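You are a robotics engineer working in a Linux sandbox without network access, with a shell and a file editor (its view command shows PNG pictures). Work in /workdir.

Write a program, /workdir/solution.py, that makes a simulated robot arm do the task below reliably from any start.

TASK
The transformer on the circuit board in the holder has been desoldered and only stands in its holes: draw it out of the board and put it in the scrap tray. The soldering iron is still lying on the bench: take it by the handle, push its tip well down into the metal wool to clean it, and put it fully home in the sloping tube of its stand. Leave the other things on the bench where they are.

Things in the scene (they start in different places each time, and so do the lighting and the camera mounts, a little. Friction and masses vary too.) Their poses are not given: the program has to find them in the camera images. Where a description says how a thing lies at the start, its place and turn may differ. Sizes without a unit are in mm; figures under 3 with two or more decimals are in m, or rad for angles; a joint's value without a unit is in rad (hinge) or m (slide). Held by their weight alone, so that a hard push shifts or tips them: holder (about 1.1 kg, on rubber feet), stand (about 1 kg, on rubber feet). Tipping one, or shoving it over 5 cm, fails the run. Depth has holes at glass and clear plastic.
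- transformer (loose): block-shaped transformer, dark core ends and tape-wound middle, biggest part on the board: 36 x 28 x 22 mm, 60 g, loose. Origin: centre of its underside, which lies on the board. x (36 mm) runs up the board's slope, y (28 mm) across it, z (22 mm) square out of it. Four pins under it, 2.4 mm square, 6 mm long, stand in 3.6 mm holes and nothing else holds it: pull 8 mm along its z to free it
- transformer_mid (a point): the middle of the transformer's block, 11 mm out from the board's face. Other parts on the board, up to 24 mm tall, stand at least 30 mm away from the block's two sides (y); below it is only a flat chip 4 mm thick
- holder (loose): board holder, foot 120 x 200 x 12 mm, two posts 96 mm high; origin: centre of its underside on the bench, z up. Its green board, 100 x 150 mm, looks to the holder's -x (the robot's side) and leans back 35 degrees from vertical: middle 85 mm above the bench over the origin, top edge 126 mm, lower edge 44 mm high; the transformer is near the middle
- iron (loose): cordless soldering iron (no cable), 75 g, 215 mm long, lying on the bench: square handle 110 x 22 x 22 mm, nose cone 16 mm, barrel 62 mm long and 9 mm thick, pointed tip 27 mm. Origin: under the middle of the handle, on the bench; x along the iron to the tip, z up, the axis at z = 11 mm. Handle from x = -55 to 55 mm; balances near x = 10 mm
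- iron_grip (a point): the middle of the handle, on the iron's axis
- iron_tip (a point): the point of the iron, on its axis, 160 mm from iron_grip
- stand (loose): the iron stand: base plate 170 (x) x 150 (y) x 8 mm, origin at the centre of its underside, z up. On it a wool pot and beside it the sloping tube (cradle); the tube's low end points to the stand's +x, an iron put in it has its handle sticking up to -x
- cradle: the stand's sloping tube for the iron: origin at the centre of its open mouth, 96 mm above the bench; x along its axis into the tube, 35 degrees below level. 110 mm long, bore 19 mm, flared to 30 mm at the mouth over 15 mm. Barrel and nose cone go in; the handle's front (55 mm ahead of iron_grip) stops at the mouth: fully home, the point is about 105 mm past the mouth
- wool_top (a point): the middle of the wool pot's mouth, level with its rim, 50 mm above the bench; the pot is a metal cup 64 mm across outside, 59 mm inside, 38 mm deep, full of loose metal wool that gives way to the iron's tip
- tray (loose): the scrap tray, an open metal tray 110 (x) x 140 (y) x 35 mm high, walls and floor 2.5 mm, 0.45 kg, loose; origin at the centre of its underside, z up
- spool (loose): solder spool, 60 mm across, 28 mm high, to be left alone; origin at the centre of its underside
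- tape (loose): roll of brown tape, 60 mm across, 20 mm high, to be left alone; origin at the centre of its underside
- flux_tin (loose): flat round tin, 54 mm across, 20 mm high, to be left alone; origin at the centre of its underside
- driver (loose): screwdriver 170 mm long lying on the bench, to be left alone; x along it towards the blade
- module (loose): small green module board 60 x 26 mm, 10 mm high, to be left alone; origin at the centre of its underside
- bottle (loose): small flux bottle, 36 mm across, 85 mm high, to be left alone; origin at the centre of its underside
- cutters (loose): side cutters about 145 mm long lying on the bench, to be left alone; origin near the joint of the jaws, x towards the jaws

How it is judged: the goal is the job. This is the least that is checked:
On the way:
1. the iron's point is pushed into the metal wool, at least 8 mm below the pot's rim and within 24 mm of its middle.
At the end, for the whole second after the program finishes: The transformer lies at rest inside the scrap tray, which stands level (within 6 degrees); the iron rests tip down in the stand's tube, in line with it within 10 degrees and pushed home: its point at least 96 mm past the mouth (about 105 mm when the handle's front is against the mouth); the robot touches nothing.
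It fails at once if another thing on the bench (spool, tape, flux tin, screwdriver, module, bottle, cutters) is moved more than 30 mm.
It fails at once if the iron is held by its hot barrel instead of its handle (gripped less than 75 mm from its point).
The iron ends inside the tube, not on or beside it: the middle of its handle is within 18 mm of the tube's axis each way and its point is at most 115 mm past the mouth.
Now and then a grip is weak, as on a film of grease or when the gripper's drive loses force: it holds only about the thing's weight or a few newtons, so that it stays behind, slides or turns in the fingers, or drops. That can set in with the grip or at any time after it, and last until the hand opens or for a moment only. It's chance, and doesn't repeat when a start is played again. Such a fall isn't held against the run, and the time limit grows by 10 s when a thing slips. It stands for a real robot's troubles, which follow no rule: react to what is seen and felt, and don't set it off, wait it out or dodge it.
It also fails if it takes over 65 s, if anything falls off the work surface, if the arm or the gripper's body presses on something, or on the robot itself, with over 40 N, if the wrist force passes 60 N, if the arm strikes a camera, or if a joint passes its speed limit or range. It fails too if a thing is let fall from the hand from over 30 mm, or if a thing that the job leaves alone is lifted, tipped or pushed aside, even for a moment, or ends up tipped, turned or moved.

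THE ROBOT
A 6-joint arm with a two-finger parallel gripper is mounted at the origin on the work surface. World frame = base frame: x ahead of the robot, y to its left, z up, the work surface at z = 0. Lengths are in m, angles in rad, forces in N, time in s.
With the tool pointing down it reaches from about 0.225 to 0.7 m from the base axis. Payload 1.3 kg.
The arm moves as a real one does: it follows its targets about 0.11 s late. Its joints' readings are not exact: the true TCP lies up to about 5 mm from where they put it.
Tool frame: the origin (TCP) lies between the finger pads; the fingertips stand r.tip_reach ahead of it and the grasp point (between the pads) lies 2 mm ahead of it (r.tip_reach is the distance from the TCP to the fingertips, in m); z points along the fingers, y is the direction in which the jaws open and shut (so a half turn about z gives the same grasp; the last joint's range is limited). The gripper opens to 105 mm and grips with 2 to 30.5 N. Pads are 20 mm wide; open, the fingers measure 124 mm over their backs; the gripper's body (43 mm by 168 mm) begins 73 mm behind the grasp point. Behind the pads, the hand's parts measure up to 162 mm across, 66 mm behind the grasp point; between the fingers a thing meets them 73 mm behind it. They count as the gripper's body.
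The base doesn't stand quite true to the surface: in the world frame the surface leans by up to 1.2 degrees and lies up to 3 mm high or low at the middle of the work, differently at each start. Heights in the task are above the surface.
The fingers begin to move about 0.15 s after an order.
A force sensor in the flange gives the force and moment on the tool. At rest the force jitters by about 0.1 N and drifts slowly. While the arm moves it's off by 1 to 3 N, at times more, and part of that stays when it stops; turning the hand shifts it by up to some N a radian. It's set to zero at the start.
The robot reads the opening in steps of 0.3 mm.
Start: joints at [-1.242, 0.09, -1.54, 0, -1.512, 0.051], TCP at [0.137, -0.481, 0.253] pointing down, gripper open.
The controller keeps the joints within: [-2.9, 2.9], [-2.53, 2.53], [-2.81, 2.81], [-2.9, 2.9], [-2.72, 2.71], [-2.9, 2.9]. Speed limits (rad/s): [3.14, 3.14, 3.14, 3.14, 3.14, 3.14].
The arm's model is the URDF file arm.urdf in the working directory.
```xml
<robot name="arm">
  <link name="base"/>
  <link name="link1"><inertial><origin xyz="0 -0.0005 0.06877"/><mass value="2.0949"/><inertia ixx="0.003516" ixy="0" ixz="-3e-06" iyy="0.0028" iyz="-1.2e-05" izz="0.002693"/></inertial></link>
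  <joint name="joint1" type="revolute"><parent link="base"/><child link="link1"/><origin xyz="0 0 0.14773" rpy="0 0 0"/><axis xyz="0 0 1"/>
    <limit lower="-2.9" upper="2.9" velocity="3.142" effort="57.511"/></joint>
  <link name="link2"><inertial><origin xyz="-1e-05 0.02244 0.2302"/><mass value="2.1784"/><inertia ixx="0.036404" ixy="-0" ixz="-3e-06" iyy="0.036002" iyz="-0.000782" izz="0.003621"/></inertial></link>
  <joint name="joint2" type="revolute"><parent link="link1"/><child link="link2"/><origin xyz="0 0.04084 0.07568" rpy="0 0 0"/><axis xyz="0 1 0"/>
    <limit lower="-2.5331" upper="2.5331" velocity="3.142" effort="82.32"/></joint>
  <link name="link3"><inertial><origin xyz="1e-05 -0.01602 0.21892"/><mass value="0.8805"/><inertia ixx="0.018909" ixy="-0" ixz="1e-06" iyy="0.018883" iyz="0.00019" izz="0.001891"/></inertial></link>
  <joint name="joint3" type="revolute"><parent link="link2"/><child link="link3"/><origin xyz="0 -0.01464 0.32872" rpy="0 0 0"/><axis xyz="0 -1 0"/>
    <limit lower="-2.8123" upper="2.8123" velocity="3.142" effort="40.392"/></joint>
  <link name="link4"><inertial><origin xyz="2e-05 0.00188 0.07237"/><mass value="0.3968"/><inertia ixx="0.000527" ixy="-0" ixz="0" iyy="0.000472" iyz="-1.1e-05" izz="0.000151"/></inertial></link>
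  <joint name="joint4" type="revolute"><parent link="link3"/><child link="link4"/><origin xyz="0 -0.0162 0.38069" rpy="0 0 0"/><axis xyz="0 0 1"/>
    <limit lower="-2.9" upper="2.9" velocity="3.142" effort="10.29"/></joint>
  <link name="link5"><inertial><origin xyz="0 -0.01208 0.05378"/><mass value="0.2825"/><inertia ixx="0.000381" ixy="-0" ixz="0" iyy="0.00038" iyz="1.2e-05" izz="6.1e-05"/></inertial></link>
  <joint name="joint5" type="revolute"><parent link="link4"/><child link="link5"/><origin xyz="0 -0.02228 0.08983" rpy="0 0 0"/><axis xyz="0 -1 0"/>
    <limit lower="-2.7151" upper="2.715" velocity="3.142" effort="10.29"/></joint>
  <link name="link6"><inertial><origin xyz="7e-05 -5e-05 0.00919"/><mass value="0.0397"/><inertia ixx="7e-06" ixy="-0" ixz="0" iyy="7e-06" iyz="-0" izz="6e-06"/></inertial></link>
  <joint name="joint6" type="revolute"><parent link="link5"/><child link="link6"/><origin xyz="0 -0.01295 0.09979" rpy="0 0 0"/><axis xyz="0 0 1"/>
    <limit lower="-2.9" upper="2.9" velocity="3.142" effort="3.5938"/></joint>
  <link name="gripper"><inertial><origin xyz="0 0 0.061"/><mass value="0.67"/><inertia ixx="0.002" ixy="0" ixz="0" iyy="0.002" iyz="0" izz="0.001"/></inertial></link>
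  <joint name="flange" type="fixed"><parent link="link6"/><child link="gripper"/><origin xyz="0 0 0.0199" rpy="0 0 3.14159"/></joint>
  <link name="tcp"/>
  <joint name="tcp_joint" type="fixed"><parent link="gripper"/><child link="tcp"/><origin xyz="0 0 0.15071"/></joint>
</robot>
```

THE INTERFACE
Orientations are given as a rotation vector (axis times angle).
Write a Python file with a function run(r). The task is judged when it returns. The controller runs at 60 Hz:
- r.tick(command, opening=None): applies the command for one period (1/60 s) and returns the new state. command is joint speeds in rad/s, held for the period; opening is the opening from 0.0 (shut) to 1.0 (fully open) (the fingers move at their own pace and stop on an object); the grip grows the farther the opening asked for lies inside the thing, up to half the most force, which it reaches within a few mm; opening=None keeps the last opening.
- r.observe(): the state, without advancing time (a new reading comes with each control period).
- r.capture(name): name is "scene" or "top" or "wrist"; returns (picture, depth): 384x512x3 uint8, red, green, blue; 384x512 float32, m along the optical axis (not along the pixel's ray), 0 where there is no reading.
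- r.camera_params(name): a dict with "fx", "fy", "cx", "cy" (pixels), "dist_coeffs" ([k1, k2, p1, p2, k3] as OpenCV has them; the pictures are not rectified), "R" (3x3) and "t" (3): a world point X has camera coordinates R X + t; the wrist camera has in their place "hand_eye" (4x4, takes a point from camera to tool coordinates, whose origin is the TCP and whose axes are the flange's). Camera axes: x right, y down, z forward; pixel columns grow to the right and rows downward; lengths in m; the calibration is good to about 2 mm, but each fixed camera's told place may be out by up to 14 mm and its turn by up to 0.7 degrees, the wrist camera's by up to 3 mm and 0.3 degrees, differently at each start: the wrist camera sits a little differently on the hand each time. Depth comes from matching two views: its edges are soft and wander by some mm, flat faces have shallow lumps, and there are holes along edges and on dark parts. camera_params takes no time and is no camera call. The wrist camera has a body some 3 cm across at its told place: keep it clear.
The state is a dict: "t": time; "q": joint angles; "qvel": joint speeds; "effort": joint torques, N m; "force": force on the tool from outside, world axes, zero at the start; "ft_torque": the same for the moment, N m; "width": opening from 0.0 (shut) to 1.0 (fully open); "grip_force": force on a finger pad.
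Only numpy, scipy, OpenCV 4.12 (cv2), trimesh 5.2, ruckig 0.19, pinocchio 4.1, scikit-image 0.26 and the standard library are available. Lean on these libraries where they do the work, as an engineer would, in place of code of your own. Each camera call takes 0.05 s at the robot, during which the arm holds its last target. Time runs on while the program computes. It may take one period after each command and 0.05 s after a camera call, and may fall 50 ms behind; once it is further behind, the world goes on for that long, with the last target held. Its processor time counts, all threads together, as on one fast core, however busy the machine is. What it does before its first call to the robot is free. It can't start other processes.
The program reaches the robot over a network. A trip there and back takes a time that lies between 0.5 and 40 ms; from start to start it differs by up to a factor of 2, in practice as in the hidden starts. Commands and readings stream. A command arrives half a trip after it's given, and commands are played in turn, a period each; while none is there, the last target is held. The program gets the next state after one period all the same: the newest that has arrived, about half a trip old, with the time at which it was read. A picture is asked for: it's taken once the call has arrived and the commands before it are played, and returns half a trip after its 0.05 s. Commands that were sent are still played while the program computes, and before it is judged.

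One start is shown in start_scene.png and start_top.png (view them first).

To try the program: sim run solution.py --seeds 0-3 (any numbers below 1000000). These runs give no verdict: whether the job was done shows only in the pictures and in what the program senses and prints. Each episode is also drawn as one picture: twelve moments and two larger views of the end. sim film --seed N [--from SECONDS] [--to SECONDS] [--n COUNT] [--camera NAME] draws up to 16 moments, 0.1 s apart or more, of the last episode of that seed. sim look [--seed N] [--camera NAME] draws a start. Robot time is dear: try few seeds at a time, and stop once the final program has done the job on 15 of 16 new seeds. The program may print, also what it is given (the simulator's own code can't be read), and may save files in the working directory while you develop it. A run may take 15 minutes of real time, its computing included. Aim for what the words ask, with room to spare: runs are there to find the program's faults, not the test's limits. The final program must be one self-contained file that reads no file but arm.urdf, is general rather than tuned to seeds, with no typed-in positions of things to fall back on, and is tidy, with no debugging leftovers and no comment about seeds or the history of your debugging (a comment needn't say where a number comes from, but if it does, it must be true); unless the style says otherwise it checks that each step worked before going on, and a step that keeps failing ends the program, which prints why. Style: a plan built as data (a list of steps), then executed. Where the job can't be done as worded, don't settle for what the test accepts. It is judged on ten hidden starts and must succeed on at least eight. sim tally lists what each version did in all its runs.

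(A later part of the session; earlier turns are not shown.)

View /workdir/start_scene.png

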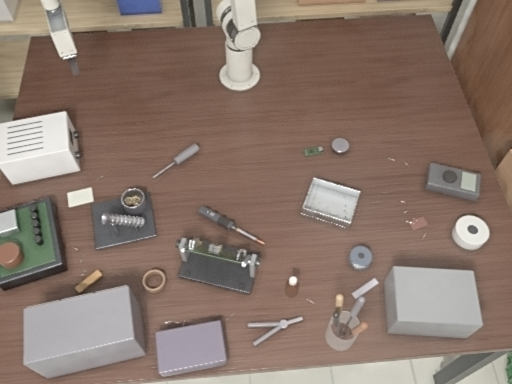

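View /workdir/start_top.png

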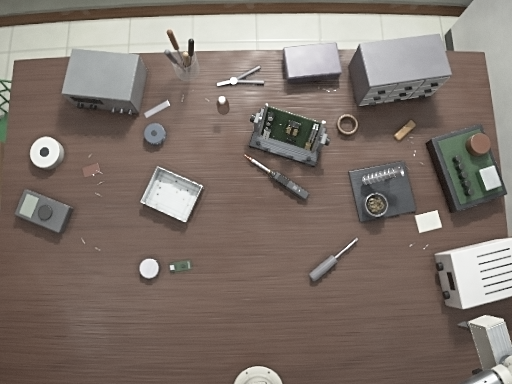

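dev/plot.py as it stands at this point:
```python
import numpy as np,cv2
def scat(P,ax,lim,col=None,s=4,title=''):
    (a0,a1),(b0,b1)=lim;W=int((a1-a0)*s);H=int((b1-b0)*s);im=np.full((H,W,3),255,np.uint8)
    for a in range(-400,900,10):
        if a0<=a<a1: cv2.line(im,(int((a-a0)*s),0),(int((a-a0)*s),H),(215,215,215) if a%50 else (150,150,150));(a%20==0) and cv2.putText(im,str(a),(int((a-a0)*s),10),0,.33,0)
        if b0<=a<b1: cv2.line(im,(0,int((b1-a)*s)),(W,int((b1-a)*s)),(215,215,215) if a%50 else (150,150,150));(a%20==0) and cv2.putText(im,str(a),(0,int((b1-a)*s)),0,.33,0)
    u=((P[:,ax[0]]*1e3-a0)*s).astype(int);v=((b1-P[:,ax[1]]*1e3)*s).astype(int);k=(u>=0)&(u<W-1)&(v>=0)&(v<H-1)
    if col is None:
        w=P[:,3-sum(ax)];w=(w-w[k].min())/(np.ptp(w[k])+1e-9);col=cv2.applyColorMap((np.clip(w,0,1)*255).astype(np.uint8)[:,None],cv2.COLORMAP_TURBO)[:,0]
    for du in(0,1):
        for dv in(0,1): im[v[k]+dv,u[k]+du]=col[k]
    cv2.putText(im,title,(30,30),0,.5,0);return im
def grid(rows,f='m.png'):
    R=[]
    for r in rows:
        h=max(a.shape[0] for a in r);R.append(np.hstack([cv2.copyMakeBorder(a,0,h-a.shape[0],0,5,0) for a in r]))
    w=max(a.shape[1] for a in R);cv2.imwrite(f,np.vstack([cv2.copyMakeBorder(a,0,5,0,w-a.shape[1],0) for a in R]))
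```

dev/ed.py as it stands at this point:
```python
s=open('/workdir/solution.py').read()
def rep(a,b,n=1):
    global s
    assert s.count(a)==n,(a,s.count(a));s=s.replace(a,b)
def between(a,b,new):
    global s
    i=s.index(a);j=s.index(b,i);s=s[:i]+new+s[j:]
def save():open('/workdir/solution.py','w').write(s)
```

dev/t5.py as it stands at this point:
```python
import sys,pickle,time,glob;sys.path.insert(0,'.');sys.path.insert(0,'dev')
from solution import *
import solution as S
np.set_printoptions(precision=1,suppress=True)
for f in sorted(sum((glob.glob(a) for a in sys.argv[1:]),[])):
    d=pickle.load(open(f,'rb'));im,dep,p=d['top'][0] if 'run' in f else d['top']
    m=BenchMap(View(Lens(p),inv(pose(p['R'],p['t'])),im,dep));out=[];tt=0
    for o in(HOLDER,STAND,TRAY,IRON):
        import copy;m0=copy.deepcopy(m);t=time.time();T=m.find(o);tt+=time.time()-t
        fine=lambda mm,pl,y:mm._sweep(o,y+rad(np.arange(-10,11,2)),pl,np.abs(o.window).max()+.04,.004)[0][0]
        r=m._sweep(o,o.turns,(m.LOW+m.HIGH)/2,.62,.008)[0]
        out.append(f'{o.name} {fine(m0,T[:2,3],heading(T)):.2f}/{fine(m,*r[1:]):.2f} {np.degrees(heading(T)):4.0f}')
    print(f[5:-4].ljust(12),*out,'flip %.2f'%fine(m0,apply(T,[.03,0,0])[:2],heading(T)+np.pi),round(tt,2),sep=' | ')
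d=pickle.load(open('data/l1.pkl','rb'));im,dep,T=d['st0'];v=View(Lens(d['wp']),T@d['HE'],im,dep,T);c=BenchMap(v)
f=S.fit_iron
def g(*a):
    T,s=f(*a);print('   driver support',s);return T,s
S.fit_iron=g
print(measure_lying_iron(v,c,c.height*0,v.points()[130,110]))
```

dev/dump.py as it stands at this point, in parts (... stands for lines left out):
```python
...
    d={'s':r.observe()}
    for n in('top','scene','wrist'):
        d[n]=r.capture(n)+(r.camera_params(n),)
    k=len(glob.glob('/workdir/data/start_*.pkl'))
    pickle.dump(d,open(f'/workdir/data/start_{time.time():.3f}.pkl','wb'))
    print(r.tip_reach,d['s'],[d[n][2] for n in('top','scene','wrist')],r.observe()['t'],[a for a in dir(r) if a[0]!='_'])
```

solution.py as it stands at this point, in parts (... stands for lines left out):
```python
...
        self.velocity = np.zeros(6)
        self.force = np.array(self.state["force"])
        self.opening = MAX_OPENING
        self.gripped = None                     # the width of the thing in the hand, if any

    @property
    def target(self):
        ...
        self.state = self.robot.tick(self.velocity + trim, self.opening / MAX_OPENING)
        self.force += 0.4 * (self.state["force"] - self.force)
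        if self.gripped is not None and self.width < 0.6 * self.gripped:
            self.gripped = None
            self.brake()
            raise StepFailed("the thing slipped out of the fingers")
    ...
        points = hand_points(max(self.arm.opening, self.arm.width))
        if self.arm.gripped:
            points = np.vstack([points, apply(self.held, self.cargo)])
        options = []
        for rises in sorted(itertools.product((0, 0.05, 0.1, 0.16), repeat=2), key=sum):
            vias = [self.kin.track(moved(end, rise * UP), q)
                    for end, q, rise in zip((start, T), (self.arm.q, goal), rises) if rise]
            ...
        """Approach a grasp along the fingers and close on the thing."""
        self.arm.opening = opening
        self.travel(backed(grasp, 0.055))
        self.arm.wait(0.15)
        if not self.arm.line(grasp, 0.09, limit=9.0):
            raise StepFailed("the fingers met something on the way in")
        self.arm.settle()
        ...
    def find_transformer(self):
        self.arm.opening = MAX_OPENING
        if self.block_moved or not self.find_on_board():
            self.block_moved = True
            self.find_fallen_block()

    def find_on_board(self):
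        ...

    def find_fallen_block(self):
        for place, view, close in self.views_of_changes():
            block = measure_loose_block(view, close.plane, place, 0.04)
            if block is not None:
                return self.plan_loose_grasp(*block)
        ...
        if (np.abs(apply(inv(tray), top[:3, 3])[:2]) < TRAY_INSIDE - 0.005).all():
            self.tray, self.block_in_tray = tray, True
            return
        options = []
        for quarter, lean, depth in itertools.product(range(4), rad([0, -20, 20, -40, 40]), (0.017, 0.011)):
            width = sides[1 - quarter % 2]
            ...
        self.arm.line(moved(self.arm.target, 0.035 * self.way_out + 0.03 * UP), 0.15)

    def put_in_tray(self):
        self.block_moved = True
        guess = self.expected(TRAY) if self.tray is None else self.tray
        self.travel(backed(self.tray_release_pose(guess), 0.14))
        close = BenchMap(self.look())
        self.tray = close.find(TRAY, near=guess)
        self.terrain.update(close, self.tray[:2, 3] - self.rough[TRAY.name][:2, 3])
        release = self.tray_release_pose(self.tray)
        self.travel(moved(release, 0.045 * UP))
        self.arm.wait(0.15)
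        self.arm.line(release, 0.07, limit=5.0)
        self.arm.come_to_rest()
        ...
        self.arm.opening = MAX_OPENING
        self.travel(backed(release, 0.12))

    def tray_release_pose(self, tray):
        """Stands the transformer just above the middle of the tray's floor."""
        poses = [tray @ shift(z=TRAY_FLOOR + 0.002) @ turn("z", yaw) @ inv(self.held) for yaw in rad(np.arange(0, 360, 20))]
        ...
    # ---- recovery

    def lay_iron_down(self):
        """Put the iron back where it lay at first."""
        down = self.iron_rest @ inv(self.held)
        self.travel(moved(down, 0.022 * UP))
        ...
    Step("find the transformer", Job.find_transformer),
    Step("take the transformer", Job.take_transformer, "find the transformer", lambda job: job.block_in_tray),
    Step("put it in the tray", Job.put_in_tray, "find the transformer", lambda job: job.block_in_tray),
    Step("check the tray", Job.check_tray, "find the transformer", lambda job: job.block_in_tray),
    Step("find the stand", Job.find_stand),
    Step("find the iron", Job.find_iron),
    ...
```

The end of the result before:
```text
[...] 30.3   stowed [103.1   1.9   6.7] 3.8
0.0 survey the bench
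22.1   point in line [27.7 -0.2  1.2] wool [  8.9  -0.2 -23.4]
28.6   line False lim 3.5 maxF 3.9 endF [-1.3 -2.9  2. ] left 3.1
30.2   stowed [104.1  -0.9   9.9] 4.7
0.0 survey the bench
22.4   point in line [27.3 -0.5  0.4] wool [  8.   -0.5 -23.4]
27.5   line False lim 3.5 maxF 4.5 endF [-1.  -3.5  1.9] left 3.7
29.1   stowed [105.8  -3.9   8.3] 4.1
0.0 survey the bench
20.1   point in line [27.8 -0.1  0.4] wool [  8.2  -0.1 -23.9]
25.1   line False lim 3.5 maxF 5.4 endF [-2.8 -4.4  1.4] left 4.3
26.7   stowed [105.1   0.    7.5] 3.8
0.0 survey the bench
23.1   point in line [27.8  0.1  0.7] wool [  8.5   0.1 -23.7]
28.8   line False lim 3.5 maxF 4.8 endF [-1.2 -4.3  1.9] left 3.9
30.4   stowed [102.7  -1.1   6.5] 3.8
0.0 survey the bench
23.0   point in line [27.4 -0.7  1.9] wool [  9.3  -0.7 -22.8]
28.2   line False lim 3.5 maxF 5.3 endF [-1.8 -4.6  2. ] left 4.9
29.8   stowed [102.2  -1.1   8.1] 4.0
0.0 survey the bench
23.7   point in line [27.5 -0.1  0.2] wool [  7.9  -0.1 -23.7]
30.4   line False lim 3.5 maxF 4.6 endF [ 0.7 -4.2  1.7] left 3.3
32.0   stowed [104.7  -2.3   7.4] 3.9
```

```bash
cd /workdir; cat > dev/ends.py <<'E'
import sys,cv2,glob,numpy as np;sys.path.insert(0,'dev')
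from plot import grid as G
ims=[]
for f in sorted(glob.glob(sys.argv[1]),key=lambda f:int(f.split('_')[-1][:-4])):
    a=cv2.imread(f)[675:];a=cv2.resize(a,None,fx=.8,fy=.8,interpolation=cv2.INTER_AREA);cv2.putText(a,f[-12:-4],(5,350),0,.6,(0,0,255),2);ims.append(a)
for k in range(0,len(ims),8):G([ims[i:i+2] for i in range(k,min(k+8,len(ims)),2)],f'e{k//8}.png')
E
ls pics | tail -12; python3 dev/ends.py "pics/film_$(ls -t pics | head -1 | cut -d_ -f2)_*.png"; python3 -c "
import pickle
L=pickle.load(open('data/run_539_121.pkl','rb'))
print([(round(s['t'],2),round(s['width']*105,1),round(s['grip_force'],1)) for s in L['states'][::2] if 19.55<s['t']<20])"; cat data/run_539_121.txt | tail -22
```

View /workdir/e0.png

```text
film_33_6.png
film_33_7.png
film_33_8.png
film_33_9.png
look_1.png
look_2.png
look_3.png
look_4.png
look_5.png
look_6.png
look_7.png
look_8.png
[(19.57, 21.9, 15.2), (19.61, 21.9, 15.2), (19.64, 21.9, 15.2), (19.68, 21.9, 15.2), (19.71, 21.9, 15.2), (19.74, 21.9, 7.4), (19.91, 7.3, 0.0), (19.94, 3.5, 0.0), (19.98, 1.9, 0.0)]
18.4   line True lim 9.0 maxF 2.2 endF [-1.1  0.4  0.4] left 0.0
19.0   grip 21.9 15.2
19.7   FORCE 9.4 21.9
19.7   held [-10.   -0.    7.3] 9.8 side 1.0 F 5.9
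19.7 clean the tip
20.5 find the iron
23.8 take the iron
25.9   line True lim 9.0 maxF 2.3 endF [-0.8  0.1 -0.2] left 0.0
26.5   grip 21.9 15.2
27.3   held [-10.6   0.    6.1] 10.2 side 1.0 F 15.2
27.3 clean the tip
30.2   held [-10.6  -0.    5.8] 10.2 side 1.0 F 15.2
31.9   line True lim 8.0 maxF 1.3 endF [-0.1  0.1 -0.7] left 0.0
32.0   held [-10.6   0.    6. ] 10.4 side 1.0 F 15.2
32.0   point in line [27.5 -0.1 -0.7] wool [  7.1  -0.1 -24.2]
32.8 stow the iron
34.4   held [-10.6   0.    6.1] 10.2 side 1.0 F 15.2
36.7   line True lim 7.0 maxF 2.0 endF [-0.1 -0.4 -0.2] left 0.0
37.7   line False lim 3.5 maxF 4.2 endF [-0.8 -3.5  2.1] left 2.9
37.9   held [-11.   0.   6.] 10.0 side 1.0 F 15.2
39.2 check the iron
39.3   stowed [103.8  -0.8   8. ] 4.0
```

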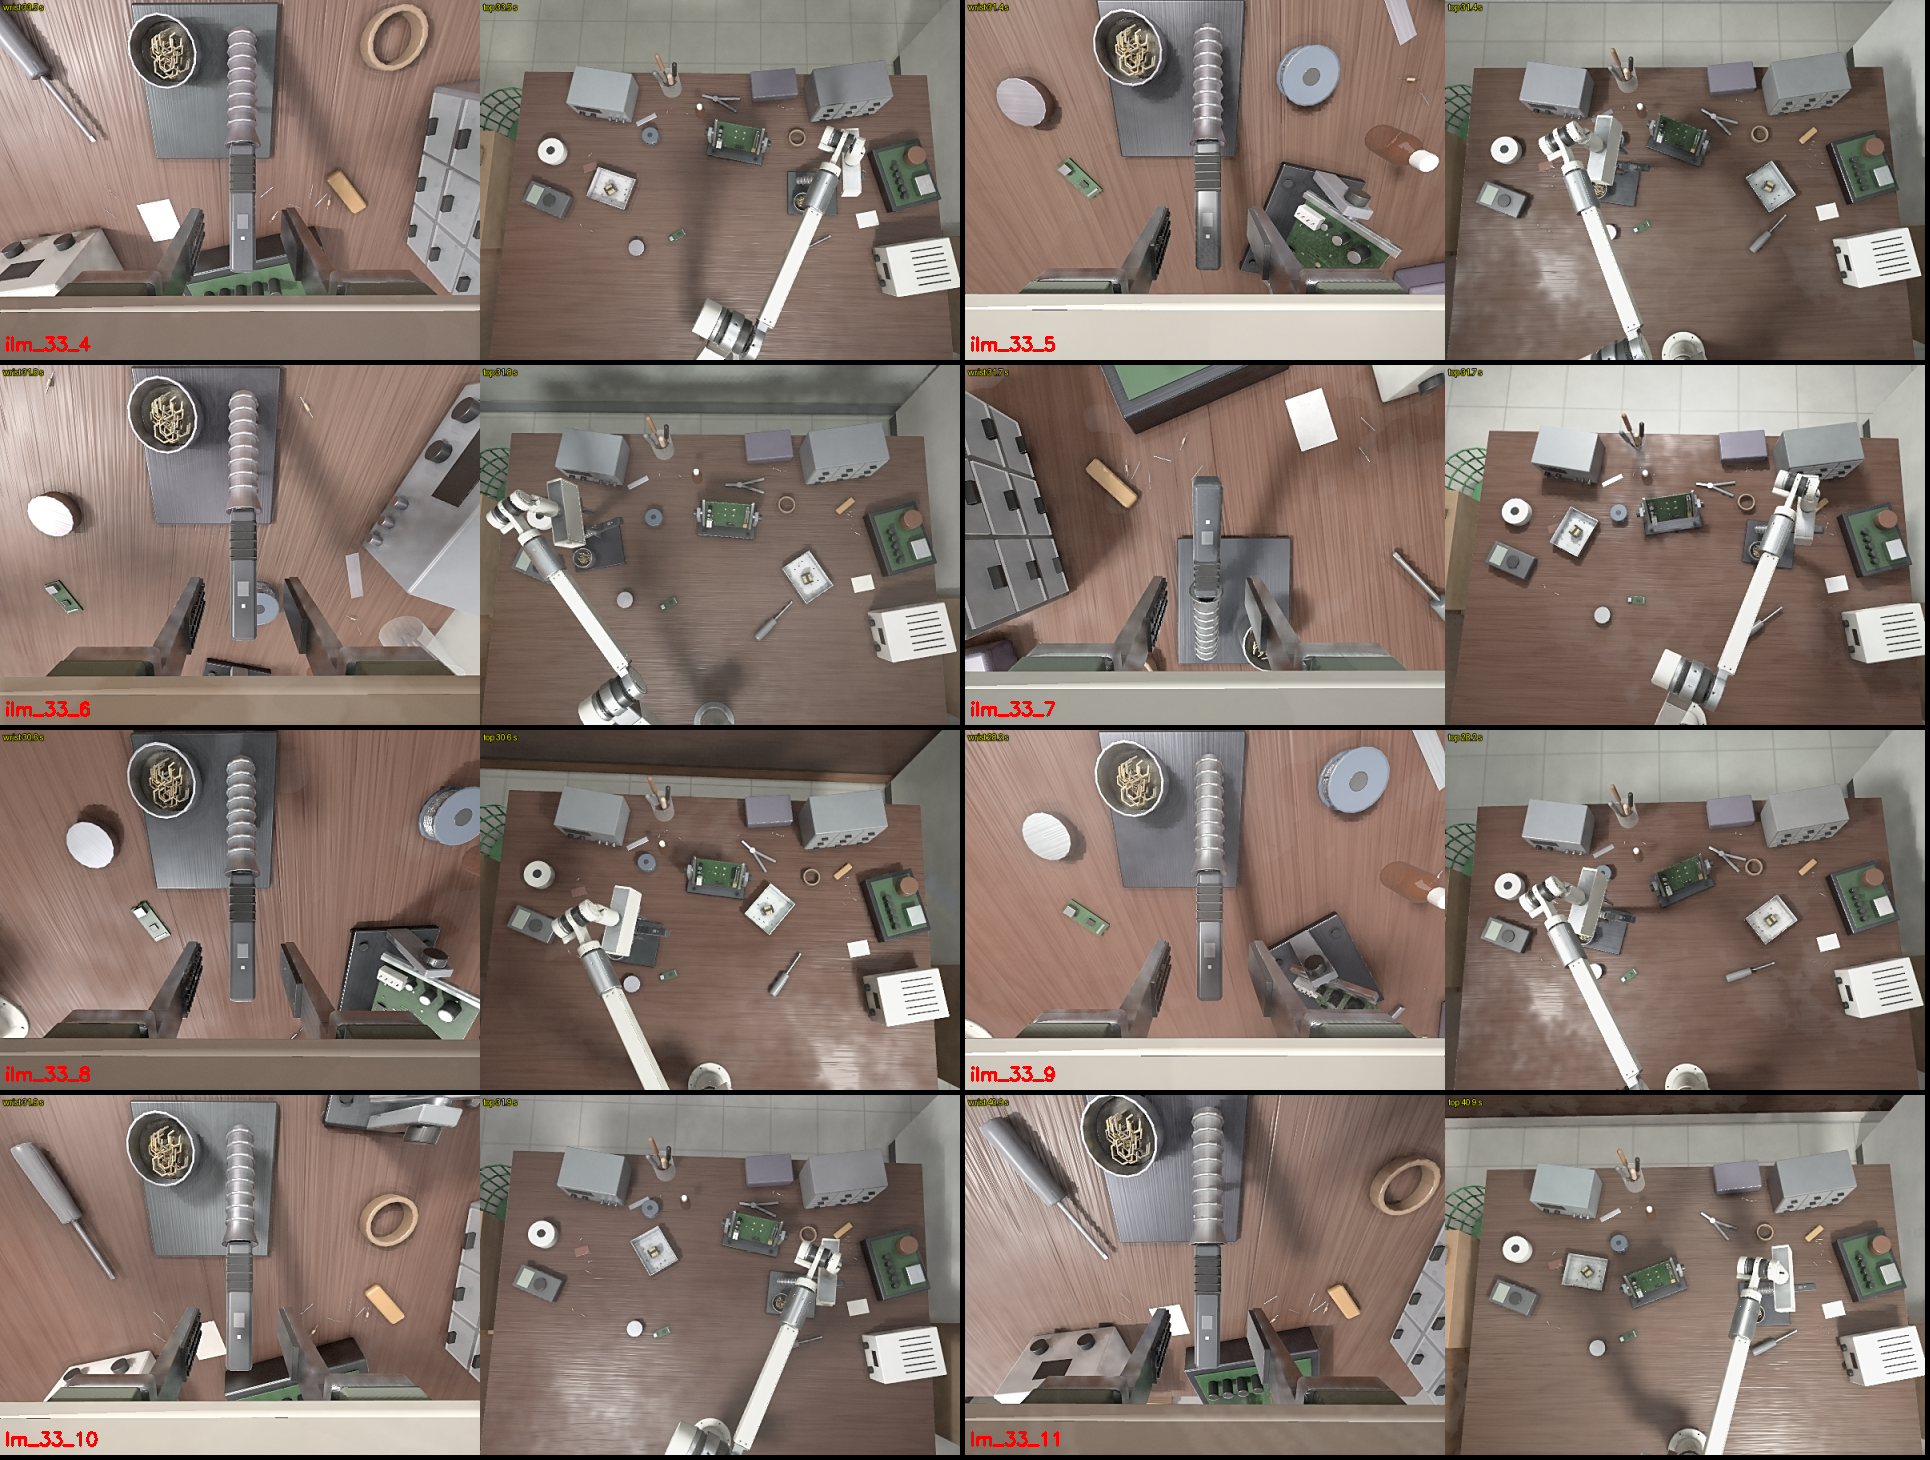

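```bash
cd /workdir; python3 - <<'E'
import sys;sys.path.insert(0,'dev')
from ed import *
rep('''            self.gripped = None
            self.brake()''','''            self.opening, self.gripped = self.gripped + 0.015, None     # so as not to catch the iron by its barrel
            self.brake()''')
rep('''            self.block_moved = True
            self.find_fallen_block()''','''            self.find_fallen_block()''')
between('            block = measure_loose_block(view, close.plane','        options = []\n        for quarter','''            block = measure_loose_block(view, close.plane, place, 0.06)
            if block is None:
                continue
            self.block_moved = True
            if norm(place[:2] - self.expected(TRAY)[:2, 3]) < 0.09:
                self.locate_tray(close)
                self.block_in_tray = (np.abs(apply(inv(self.tray), block[0][:3, 3])[:2]) < TRAY_INSIDE - 0.005).all()
            if not self.block_in_tray:
                self.plan_loose_grasp(*block)
            return
        raise StepFailed("the transformer is nowhere to be seen")

    def plan_loose_grasp(self, top, sides):
        """Choose a grasp on a fallen transformer: deep, upright and across sides without pins, as far as there is room."""
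''')
between('        guess = self.expected(TRAY) if self.tray is None','        release = self.tray_release_pose(self.tray)','''        self.travel(backed(self.tray_release_pose(self.expected(TRAY)), 0.14))
        self.locate_tray(BenchMap(self.look()))
''')
rep('''    def tray_release_pose(''','''    def locate_tray(self, close):
        self.tray = close.find(TRAY, near=self.expected(TRAY))
        self.terrain.update(close, self.tray[:2, 3] - self.rough[TRAY.name][:2, 3])

    def tray_release_pose(''')
rep("+ 0.04\n        fits","+ 0.05\n        fits")
between('        """Put the iron back where it lay','        self.arm.wait(0.15)\n        self.arm.line(down','''        """Put the iron down where it lay at first or, if the hand does not fit there as it holds it now, close by."""
        self.terrain.tops = self.background
        places = [moved(self.iron_rest, -back * AHEAD) @ turn("z", yaw)
                  for back in (0, 0.06, 0.12) for yaw in rad([0, 30, -30, 60, -60, 90, -90, 180])]
        for place in places:
            down = place @ inv(self.held)
            if (self.kin.reaches(down, moved(down, 0.1 * UP)) and self.clearance([down], self.IRON_OPENING) > -0.008
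                    and self.terrain.headroom([place], IRON_HULL)[0] > -0.006):
                break
        else:
            down = (place := self.iron_rest) @ inv(self.held)
        self.travel(moved(down, 0.022 * UP))
        self.iron = place
'''.replace('''        for place in places:
            down = place @ inv(self.held)
            if (self.kin.reaches(down, moved(down, 0.1 * UP)) and self.clearance([down], self.IRON_OPENING) > -0.008
                    and self.terrain.headroom([place], IRON_HULL)[0] > -0.006):
                break
        else:
            down = (place := self.iron_rest) @ inv(self.held)
''','''
        def has_room(place):
            tool = place @ inv(self.held)
            return (self.kin.reaches(tool, moved(tool, 0.1 * UP)) and self.clearance([tool], self.IRON_OPENING) > -0.008
                    and self.terrain.headroom([place], IRON_HULL)[0] > -0.006)

        place = next(filter(has_room, places), self.iron_rest)
        down = place @ inv(self.held)
'''))
save()
E
mkdir -p data/many; sed -i "s#/workdir/data/start_#/workdir/data/many/start_#; /print/d" dev/dump.py; sim run dev/dump.py --seeds 100-139 | tail -1
cat > dev/fake.py <<'E'
import sys,pickle,time,glob,copy,traceback;sys.path.insert(0,'.')
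import numpy as np,solution as S
from solution import *
class Fake:
    def __init__(s,d):s.d=d;s.q=d['s']['q'].copy();s.t=0;s.w=1;s.v=np.zeros(6);s.vmax=0;s.obj=.028
    def observe(s):return dict(t=s.t,q=s.q.copy(),qvel=s.v,force=np.zeros(3),width=s.w,grip_force=15)
    def tick(s,c,o):s.v=c;s.vmax=max(s.vmax,abs(c).max());s.q=s.q+c/60;s.t+=1/60;s.w=max(o,s.obj/.105);return s.observe()
    def capture(s,n):return s.d[n][:2]
    def camera_params(s,n):return s.d[n][2]
BM=S.BenchMap
for f in sorted(glob.glob('data/many/*.pkl')+glob.glob('data/s*.pkl')):
    d=pickle.load(open(f,'rb'));r=Fake(d);S.BenchMap=BM;j=Job(r);j.survey();ov=j.terrain.overview;log=[]
    class Close(BM):
        def __init__(s,v):
            vars(s).update(vars(ov));s.plane=np.eye(4);s.height=np.where(j.terrain.rough>.008,j.terrain.rough,0)
        def find(s,o,near):return near
    S.BenchMap=Close
    S.measure_mounted_block=lambda v,h:h@BOARD@shift(.012);S.measure_stand=lambda v,g:g;S.measure_lying_iron=lambda *a:j.expected(IRON)@shift(z=.011)
    j.measure_hold=lambda:None;j.measure_stowed_iron=lambda v:j.iron
    tr=j.travel;worst=[1]
    def travel(T):
        fo=j.arm.follow
        def follow(path):
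            pts=hand_points(j.arm.opening)
            if j.arm.gripped:pts=np.vstack([pts,apply(j.held,j.cargo)])
            worst[0]=min(worst[0],j.terrain.headroom([j.kin.tool(q) for q in path[::2]],pts).min());fo(path)
        j.arm.follow=follow;tr(T);j.arm.follow=fo
    j.travel=travel
    try:
        for st in PLAN[1:]:
            if st.name=='check the tray':r.obj=.022;continue
            st.action(j)
        res='ok'
    except StepFailed as e:res='FAIL '+st.name+': '+str(e)
    print(f[-12:-4],*['%s(%.2f %.2f %4.0f)'%(k[:2],*T[:2,3],np.degrees(heading(T))) for k,T in j.rough.items()],'t%.0f v%.1f room%.0f'%(r.t,r.vmax,worst[0]*1e3),'' if j.held is None else 'x%.0f lean%.0f'%(j.held[0,3]*1e3,np.degrees(np.arcsin(j.held[2,0]))),res)
E
python3 dev/fake.py | grep -v "past the"
```

```bash
cd /workdir; python3 dev/t5.py 'data/many/*.pkl' | cut -c14-
```

```text
40 run
7611.001 ho(0.68 0.10   -0) st(0.54 -0.28  102) tr(0.45 0.42   14) ir(0.50 -0.01  -30) t27 v2.3 room22 x-9 lean20 ok
7611.115 ho(0.66 0.10   10) st(0.44 0.25   96) tr(0.45 -0.43   40) ir(0.58 -0.11  144) t25 v2.3 room29 x-9 lean20 ok
7611.225 ho(0.68 -0.02   -6) st(0.48 -0.27   88) tr(0.55 0.40   70) ir(0.49 0.09 -106) t28 v2.3 room23 x-9 lean20 ok
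7611.242 ho(0.70 0.06  -14) st(0.53 0.19   86) tr(0.44 -0.28  180) ir(0.44 -0.14   36) t25 v2.3 room29 x-9 lean20 ok
7614.830 ho(0.61 0.13   -8) st(0.49 -0.26   98) tr(0.59 0.40  116) ir(0.49 -0.04  -40) t28 v2.3 room31 x-9 lean20 ok
7614.897 ho(0.59 -0.01    0) st(0.55 0.32   92) tr(0.50 -0.32   76) ir(0.42 0.12   26) t25 v2.1 room28 x-9 lean20 ok
7615.116 ho(0.63 0.15   18) st(0.47 0.35   92) tr(0.56 -0.44  106) ir(0.46 0.05  -58) t25 v2.3 room29 x-9 lean20 ok
7615.172 ho(0.64 -0.02    6) st(0.44 -0.39   88) tr(0.42 0.32    4) ir(0.49 -0.03 -108) t28 v2.3 room30 x-9 lean20 ok
7618.575 ho(0.71 0.09   22) st(0.46 0.36   92) tr(0.42 -0.39   64) ir(0.60 -0.15  174) t25 v2.3 room27 x9 lean20 ok
7618.750 ho(0.65 -0.10  -28) st(0.47 0.32   82) tr(0.45 -0.27  144) ir(0.53 0.08  -90) t26 v2.3 room27 x-9 lean20 ok
7618.871 ho(0.70 0.04   18) st(0.56 -0.29   94) tr(0.48 0.24   80) ir(0.42 0.01    6) t26 v2.3 room35 x-9 lean20 ok
7619.114 ho(0.69 -0.01   14) st(0.42 0.25  100) tr(0.55 -0.40   16) ir(0.53 -0.12  116) t24 v1.8 room27 x-9 lean20 ok
7622.350 ho(0.69 0.02  -16) st(0.50 -0.28  102) tr(0.54 0.22   18) ir(0.45 -0.10   82) t25 v2.3 room29 x-9 lean20 ok
7622.474 ho(0.68 -0.11  -20) st(0.53 -0.33   76) tr(0.53 0.37  136) ir(0.42 0.13  -26) t27 v2.3 room29 x-9 lean20 ok
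7622.677 ho(0.69 0.10   -0) st(0.54 -0.20   94) tr(0.49 0.38  118) ir(0.51 -0.02  124) t25 v2.3 room23 x-9 lean20 ok
7623.482 ho(0.66 -0.07   -8) st(0.41 0.21   84) tr(0.47 -0.41  128) ir(0.47 0.06   26) t25 v2.0 room30 x-9 lean20 ok
7626.050 ho(0.67 0.07   34) st(0.40 -0.30   76) tr(0.51 0.34   82) ir(0.47 0.05  -66) t27 v2.3 room32 x-9 lean20 ok
7626.299 ho(0.67 0.06  -10) st(0.45 0.28   84) tr(0.47 -0.31   82) ir(0.45 -0.01   68) t25 v2.1 room33 x-9 lean20 ok
7626.635 ho(0.58 0.10   10) st(0.56 -0.21   98) tr(0.48 0.34  154) ir(0.44 -0.03   78) t26 v2.3 room32 x-9 lean20 ok
7627.440 ho(0.69 -0.03  -24) st(0.43 0.29  100) tr(0.55 -0.22  160) ir(0.43 0.04   54) t25 v2.3 room24 x-9 lean20 ok
7629.820 ho(0.67 0.01    8) st(0.55 0.35   94) tr(0.65 -0.24  112) ir(0.43 0.03  -30) t25 v2.3 room30 x-9 lean20 ok
7630.208 ho(0.62 0.03  -14) st(0.51 0.35   94) tr(0.45 -0.38   -4) ir(0.47 -0.07  -68) t27 v2.3 room29 x-9 lean20 ok
7630.311 ho(0.59 -0.03   -4) st(0.58 -0.28   92) tr(0.55 0.29  112) ir(0.42 -0.11   92) t26 v2.3 room30 x-9 lean20 ok
7631.353 ho(0.65 0.01   14) st(0.55 -0.29   82) tr(0.54 0.30   14) ir(0.46 0.04  110) t25 v2.0 room30 x-9 lean20 ok
7633.534 ho(0.67 0.09   16) st(0.53 -0.42   80) tr(0.58 0.40  100) ir(0.50 0.10  -98) t28 v2.3 room29 x-9 lean20 ok
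7633.842 ho(0.72 -0.08  -18) st(0.55 0.31   80) tr(0.43 -0.37  140) ir(0.47 0.03   82) t25 v1.7 room27 x-9 lean20 ok
7634.161 ho(0.63 -0.04  -10) st(0.55 0.26   96) tr(0.58 -0.36  170) ir(0.50 0.03  118) t25 v2.3 room31 x-10 lean-10 ok
7635.235 ho(0.71 -0.12   -0) st(0.65 0.19   80) tr(0.50 -0.21  156) ir(0.59 -0.01 -146) t26 v2.3 room29 x-10 lean0 ok
7637.146 ho(0.69 -0.04   14) st(0.44 -0.36   88) tr(0.61 0.21  104) ir(0.45 0.02  -68) t27 v2.3 room32 x-9 lean20 ok
7637.455 ho(0.63 -0.11   12) st(0.44 -0.40  106) tr(0.61 0.34   18) ir(0.42 -0.05  -82) t28 v2.3 room33 x-9 lean20 ok
7637.659 ho(0.71 -0.05  -14) st(0.47 0.28  100) tr(0.43 -0.27  -10) ir(0.52 -0.09  124) t25 v2.2 room29 x-9 lean20 ok
7639.161 ho(0.70 -0.00  -10) st(0.49 -0.28   88) tr(0.49 0.43   88) ir(0.54 -0.11   76) t25 v2.3 room29 x-9 lean20 ok
7640.857 ho(0.71 0.14   30) st(0.51 -0.22  106) tr(0.52 0.26   52) ir(0.55 0.05  124) t25 v2.0 room20 x-9 lean20 ok
7641.248 ho(0.64 0.06   -6) st(0.42 -0.37   90) tr(0.49 0.40  154) ir(0.57 -0.19  126) t26 v2.3 room25 x-9 lean20 ok
7641.458 ho(0.60 0.02   24) st(0.46 -0.28   96) tr(0.55 0.34   60) ir(0.45 -0.13  -12) t26 v2.3 room31 x-9 lean20 ok
7642.986 ho(0.69 -0.08  -14) st(0.62 0.24   92) tr(0.52 -0.35  102) ir(0.46 0.04  -26) t26 v2.3 room23 x-9 lean20 ok
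7644.717 ho(0.53 -0.09  -24) st(0.44 -0.34   80) tr(0.59 0.28   90) ir(0.57 0.09  148) t26 v2.3 room30 x-10 lean0 ok
7644.931 ho(0.61 -0.07  -10) st(0.59 0.20  100) tr(0.53 -0.30   46) ir(0.42 0.16  -46) t27 v2.3 room28 x-9 lean20 ok
7645.383 ho(0.66 0.14   28) st(0.42 0.34   88) tr(0.40 -0.25  154) ir(0.52 0.08  -42) t25 v2.3 room24 x-9 lean20 ok
7646.616 ho(0.70 0.10  -18) st(0.47 -0.32   86) tr(0.50 0.32   12) ir(0.54 -0.01  -46) t27 v2.3 room34 x-9 lean20 ok
data/s0 ho(0.72 0.09   -8) st(0.50 0.25   74) tr(0.55 -0.37  124) ir(0.59 -0.07  172) t26 v2.3 room28 x9 lean20 ok
data/s1 ho(0.66 0.14   40) st(0.44 -0.32   92) tr(0.39 0.38   88) ir(0.47 -0.02   18) t26 v2.3 room27 x-9 lean20 ok
data/s10 ho(0.70 -0.13  -10) st(0.49 -0.27   86) tr(0.62 0.22  120) ir(0.43 -0.04   -4) t26 v2.3 room29 x-9 lean20 ok
data/s11 ho(0.54 0.12   20) st(0.46 -0.26   94) tr(0.57 0.36  -10) ir(0.56 -0.08 -154) t28 v2.3 room30 x-10 lean0 ok
data/s2 ho(0.71 0.00  -22) st(0.56 0.24   84) tr(0.53 -0.30  122) ir(0.44 0.01  -10) t26 v2.3 room29 x-9 lean20 ok
data/s3 ho(0.66 -0.10   -2) st(0.61 0.21   92) tr(0.47 -0.22   72) ir(0.54 0.01  100) t23 v2.1 room22 x-9 lean20 ok
data/s4 ho(0.64 0.10  -12) st(0.46 0.24   76) tr(0.43 -0.41  114) ir(0.48 -0.01  -28) t26 v2.3 room20 x-9 lean20 ok
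data/s5 ho(0.72 -0.05  -12) st(0.53 -0.32   86) tr(0.54 0.39  160) ir(0.59 0.09 -124) t28 v2.3 room24 x-9 lean20 ok
data/s6 ho(0.67 -0.04   -4) st(0.57 0.41   98) tr(0.47 -0.31  124) ir(0.53 0.06 -132) t27 v2.3 room31 x-9 lean20 ok
data/s7 ho(0.69 -0.01   -8) st(0.46 0.27   86) tr(0.58 -0.20   52) ir(0.43 0.00    4) t25 v2.3 room30 x-9 lean20 ok
data/s8 ho(0.68 0.07   10) st(0.59 -0.28   86) tr(0.60 0.40   66) ir(0.59 -0.10  164) t26 v2.3 room29 x9 lean20 ok
data/s9 ho(0.70 0.01   22) st(0.54 0.29   78) tr(0.55 -0.30   34) ir(0.54 -0.03  130) t24 v2.3 room28 x-9 lean20 ok
```

```text
99227611.001 | holder 0.86/0.55   -0 | stand 0.92/0.68  102 | tray 0.83/0.43   14 | iron 0.90/0.52  -30 | flip 0.78 | 0.33
99227611.115 | holder 0.86/0.59   10 | stand 0.95/0.61   96 | tray 0.81/0.49   40 | iron 0.91/0.65  144 | flip 0.75 | 0.33
99227611.225 | holder 0.86/0.58   -6 | stand 0.92/0.66   88 | tray 0.80/0.48   70 | iron 0.89/0.60 -106 | flip 0.78 | 0.33
99227611.242 | holder 0.86/0.63  -14 | stand 0.92/0.72   86 | tray 0.83/0.42  180 | iron 0.88/0.54   36 | flip 0.76 | 0.33
99227614.830 | holder 0.86/0.55   -8 | stand 0.91/0.60   98 | tray 0.82/0.41  116 | iron 0.87/0.61  -40 | flip 0.74 | 0.33
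99227614.897 | holder 0.87/0.60    0 | stand 0.92/0.68   92 | tray 0.85/0.47   76 | iron 0.93/0.64   26 | flip 0.84 | 0.33
99227615.116 | holder 0.87/0.60   18 | stand 0.94/0.69   92 | tray 0.81/0.51  106 | iron 0.87/0.56  -58 | flip 0.75 | 0.33
99227615.172 | holder 0.88/0.66    6 | stand 0.92/0.66   88 | tray 0.81/0.43    4 | iron 0.89/0.54 -108 | flip 0.73 | 0.33
99227618.575 | holder 0.86/0.64   22 | stand 0.91/0.66   92 | tray 0.83/0.34   64 | iron 0.87/0.61  174 | flip 0.71 | 0.33
99227618.750 | holder 0.86/0.58  -28 | stand 0.93/0.62   82 | tray 0.77/0.44  144 | iron 0.90/0.50  -90 | flip 0.79 | 0.34
99227618.871 | holder 0.85/0.62   18 | stand 0.93/0.65   94 | tray 0.84/0.40   80 | iron 0.89/0.60    6 | flip 0.78 | 0.33
99227619.114 | holder 0.87/0.65   14 | stand 0.94/0.65  100 | tray 0.80/0.44   16 | iron 0.92/0.68  116 | flip 0.81 | 0.33
99227622.350 | holder 0.86/0.55  -16 | stand 0.92/0.59  102 | tray 0.88/0.46   18 | iron 0.90/0.53   82 | flip 0.78 | 0.33
99227622.474 | holder 0.85/0.66  -20 | stand 0.91/0.67   76 | tray 0.79/0.43  136 | iron 0.90/0.58  -26 | flip 0.72 | 0.32
99227622.677 | holder 0.87/0.55   -0 | stand 0.93/0.55   94 | tray 0.90/0.46  118 | iron 0.92/0.67  124 | flip 0.80 | 0.33
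99227623.482 | holder 0.82/0.56   -8 | stand 0.94/0.61   84 | tray 0.82/0.36  128 | iron 0.83/0.53   26 | flip 0.72 | 0.32
99227626.050 | holder 0.84/0.55   34 | stand 0.90/0.61   76 | tray 0.82/0.43   82 | iron 0.94/0.55  -66 | flip 0.82 | 0.33
99227626.299 | holder 0.82/0.59  -10 | stand 0.91/0.63   84 | tray 0.89/0.45   82 | iron 0.91/0.51   68 | flip 0.78 | 0.33
99227626.635 | holder 0.87/0.58   10 | stand 0.90/0.61   98 | tray 0.82/0.48  154 | iron 0.93/0.59   78 | flip 0.85 | 0.33
99227627.440 | holder 0.87/0.60  -24 | stand 0.92/0.64  100 | tray 0.90/0.36  160 | iron 0.90/0.57   54 | flip 0.75 | 0.33
99227629.820 | holder 0.87/0.66    8 | stand 0.93/0.62   94 | tray 0.87/0.44  112 | iron 0.91/0.62  -30 | flip 0.76 | 0.33
99227630.208 | holder 0.83/0.63  -14 | stand 0.89/0.66   94 | tray 0.86/0.49   -4 | iron 0.86/0.53  -68 | flip 0.78 | 0.33
99227630.311 | holder 0.82/0.60   -4 | stand 0.90/0.64   92 | tray 0.80/0.47  112 | iron 0.90/0.54   92 | flip 0.82 | 0.34
99227631.353 | holder 0.86/0.55   14 | stand 0.91/0.69   82 | tray 0.84/0.44   14 | iron 0.88/0.52  110 | flip 0.76 | 0.33
99227633.534 | holder 0.86/0.57   16 | stand 0.89/0.70   80 | tray 0.88/0.51  100 | iron 0.90/0.53  -98 | flip 0.79 | 0.33
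99227633.842 | holder 0.85/0.59  -18 | stand 0.92/0.68   80 | tray 0.87/0.41  140 | iron 0.93/0.55   82 | flip 0.82 | 0.33
99227634.161 | holder 0.87/0.57  -10 | stand 0.90/0.61   96 | tray 0.85/0.46  170 | iron 0.87/0.60  118 | flip 0.74 | 0.34
99227635.235 | holder 0.81/0.58   -0 | stand 0.92/0.72   80 | tray 0.86/0.44  156 | iron 0.87/0.49 -146 | flip 0.72 | 0.33
99227637.146 | holder 0.87/0.59   14 | stand 0.91/0.65   88 | tray 0.82/0.48  104 | iron 0.90/0.61  -68 | flip 0.77 | 0.32
99227637.455 | holder 0.87/0.59   12 | stand 0.93/0.60  106 | tray 0.84/0.48   18 | iron 0.94/0.70  -82 | flip 0.85 | 0.33
99227637.659 | holder 0.86/0.58  -14 | stand 0.91/0.69  100 | tray 0.87/0.46  -10 | iron 0.91/0.58  124 | flip 0.82 | 0.33
99227639.161 | holder 0.88/0.58  -10 | stand 0.90/0.72   88 | tray 0.81/0.48   88 | iron 0.87/0.63   76 | flip 0.75 | 0.33
99227640.857 | holder 0.82/0.59   30 | stand 0.93/0.67  106 | tray 0.78/0.43   52 | iron 0.88/0.56  124 | flip 0.73 | 0.34
99227641.248 | holder 0.85/0.47   -6 | stand 0.89/0.67   90 | tray 0.80/0.44  154 | iron 0.87/0.55  126 | flip 0.76 | 0.33
99227641.458 | holder 0.86/0.57   24 | stand 0.93/0.80   96 | tray 0.80/0.46   60 | iron 0.90/0.64  -12 | flip 0.82 | 0.33
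99227642.986 | holder 0.87/0.60  -14 | stand 0.89/0.64   92 | tray 0.82/0.34  102 | iron 0.89/0.49  -26 | flip 0.70 | 0.33
99227644.717 | holder 0.88/0.57  -24 | stand 0.91/0.64   80 | tray 0.89/0.46   90 | iron 0.84/0.52  148 | flip 0.84 | 0.33
99227644.931 | holder 0.86/0.56  -10 | stand 0.91/0.75  100 | tray 0.84/0.42   46 | iron 0.90/0.62  -46 | flip 0.73 | 0.33
99227645.383 | holder 0.80/0.57   28 | stand 0.95/0.71   88 | tray 0.87/0.46  154 | iron 0.88/0.64  -42 | flip 0.67 | 0.33
99227646.616 | holder 0.81/0.60  -18 | stand 0.90/0.64   86 | tray 0.85/0.45   12 | iron 0.87/0.58  -46 | flip 0.78 | 0.33
port 0.1462488533285257
port 0.03954062504499849
```

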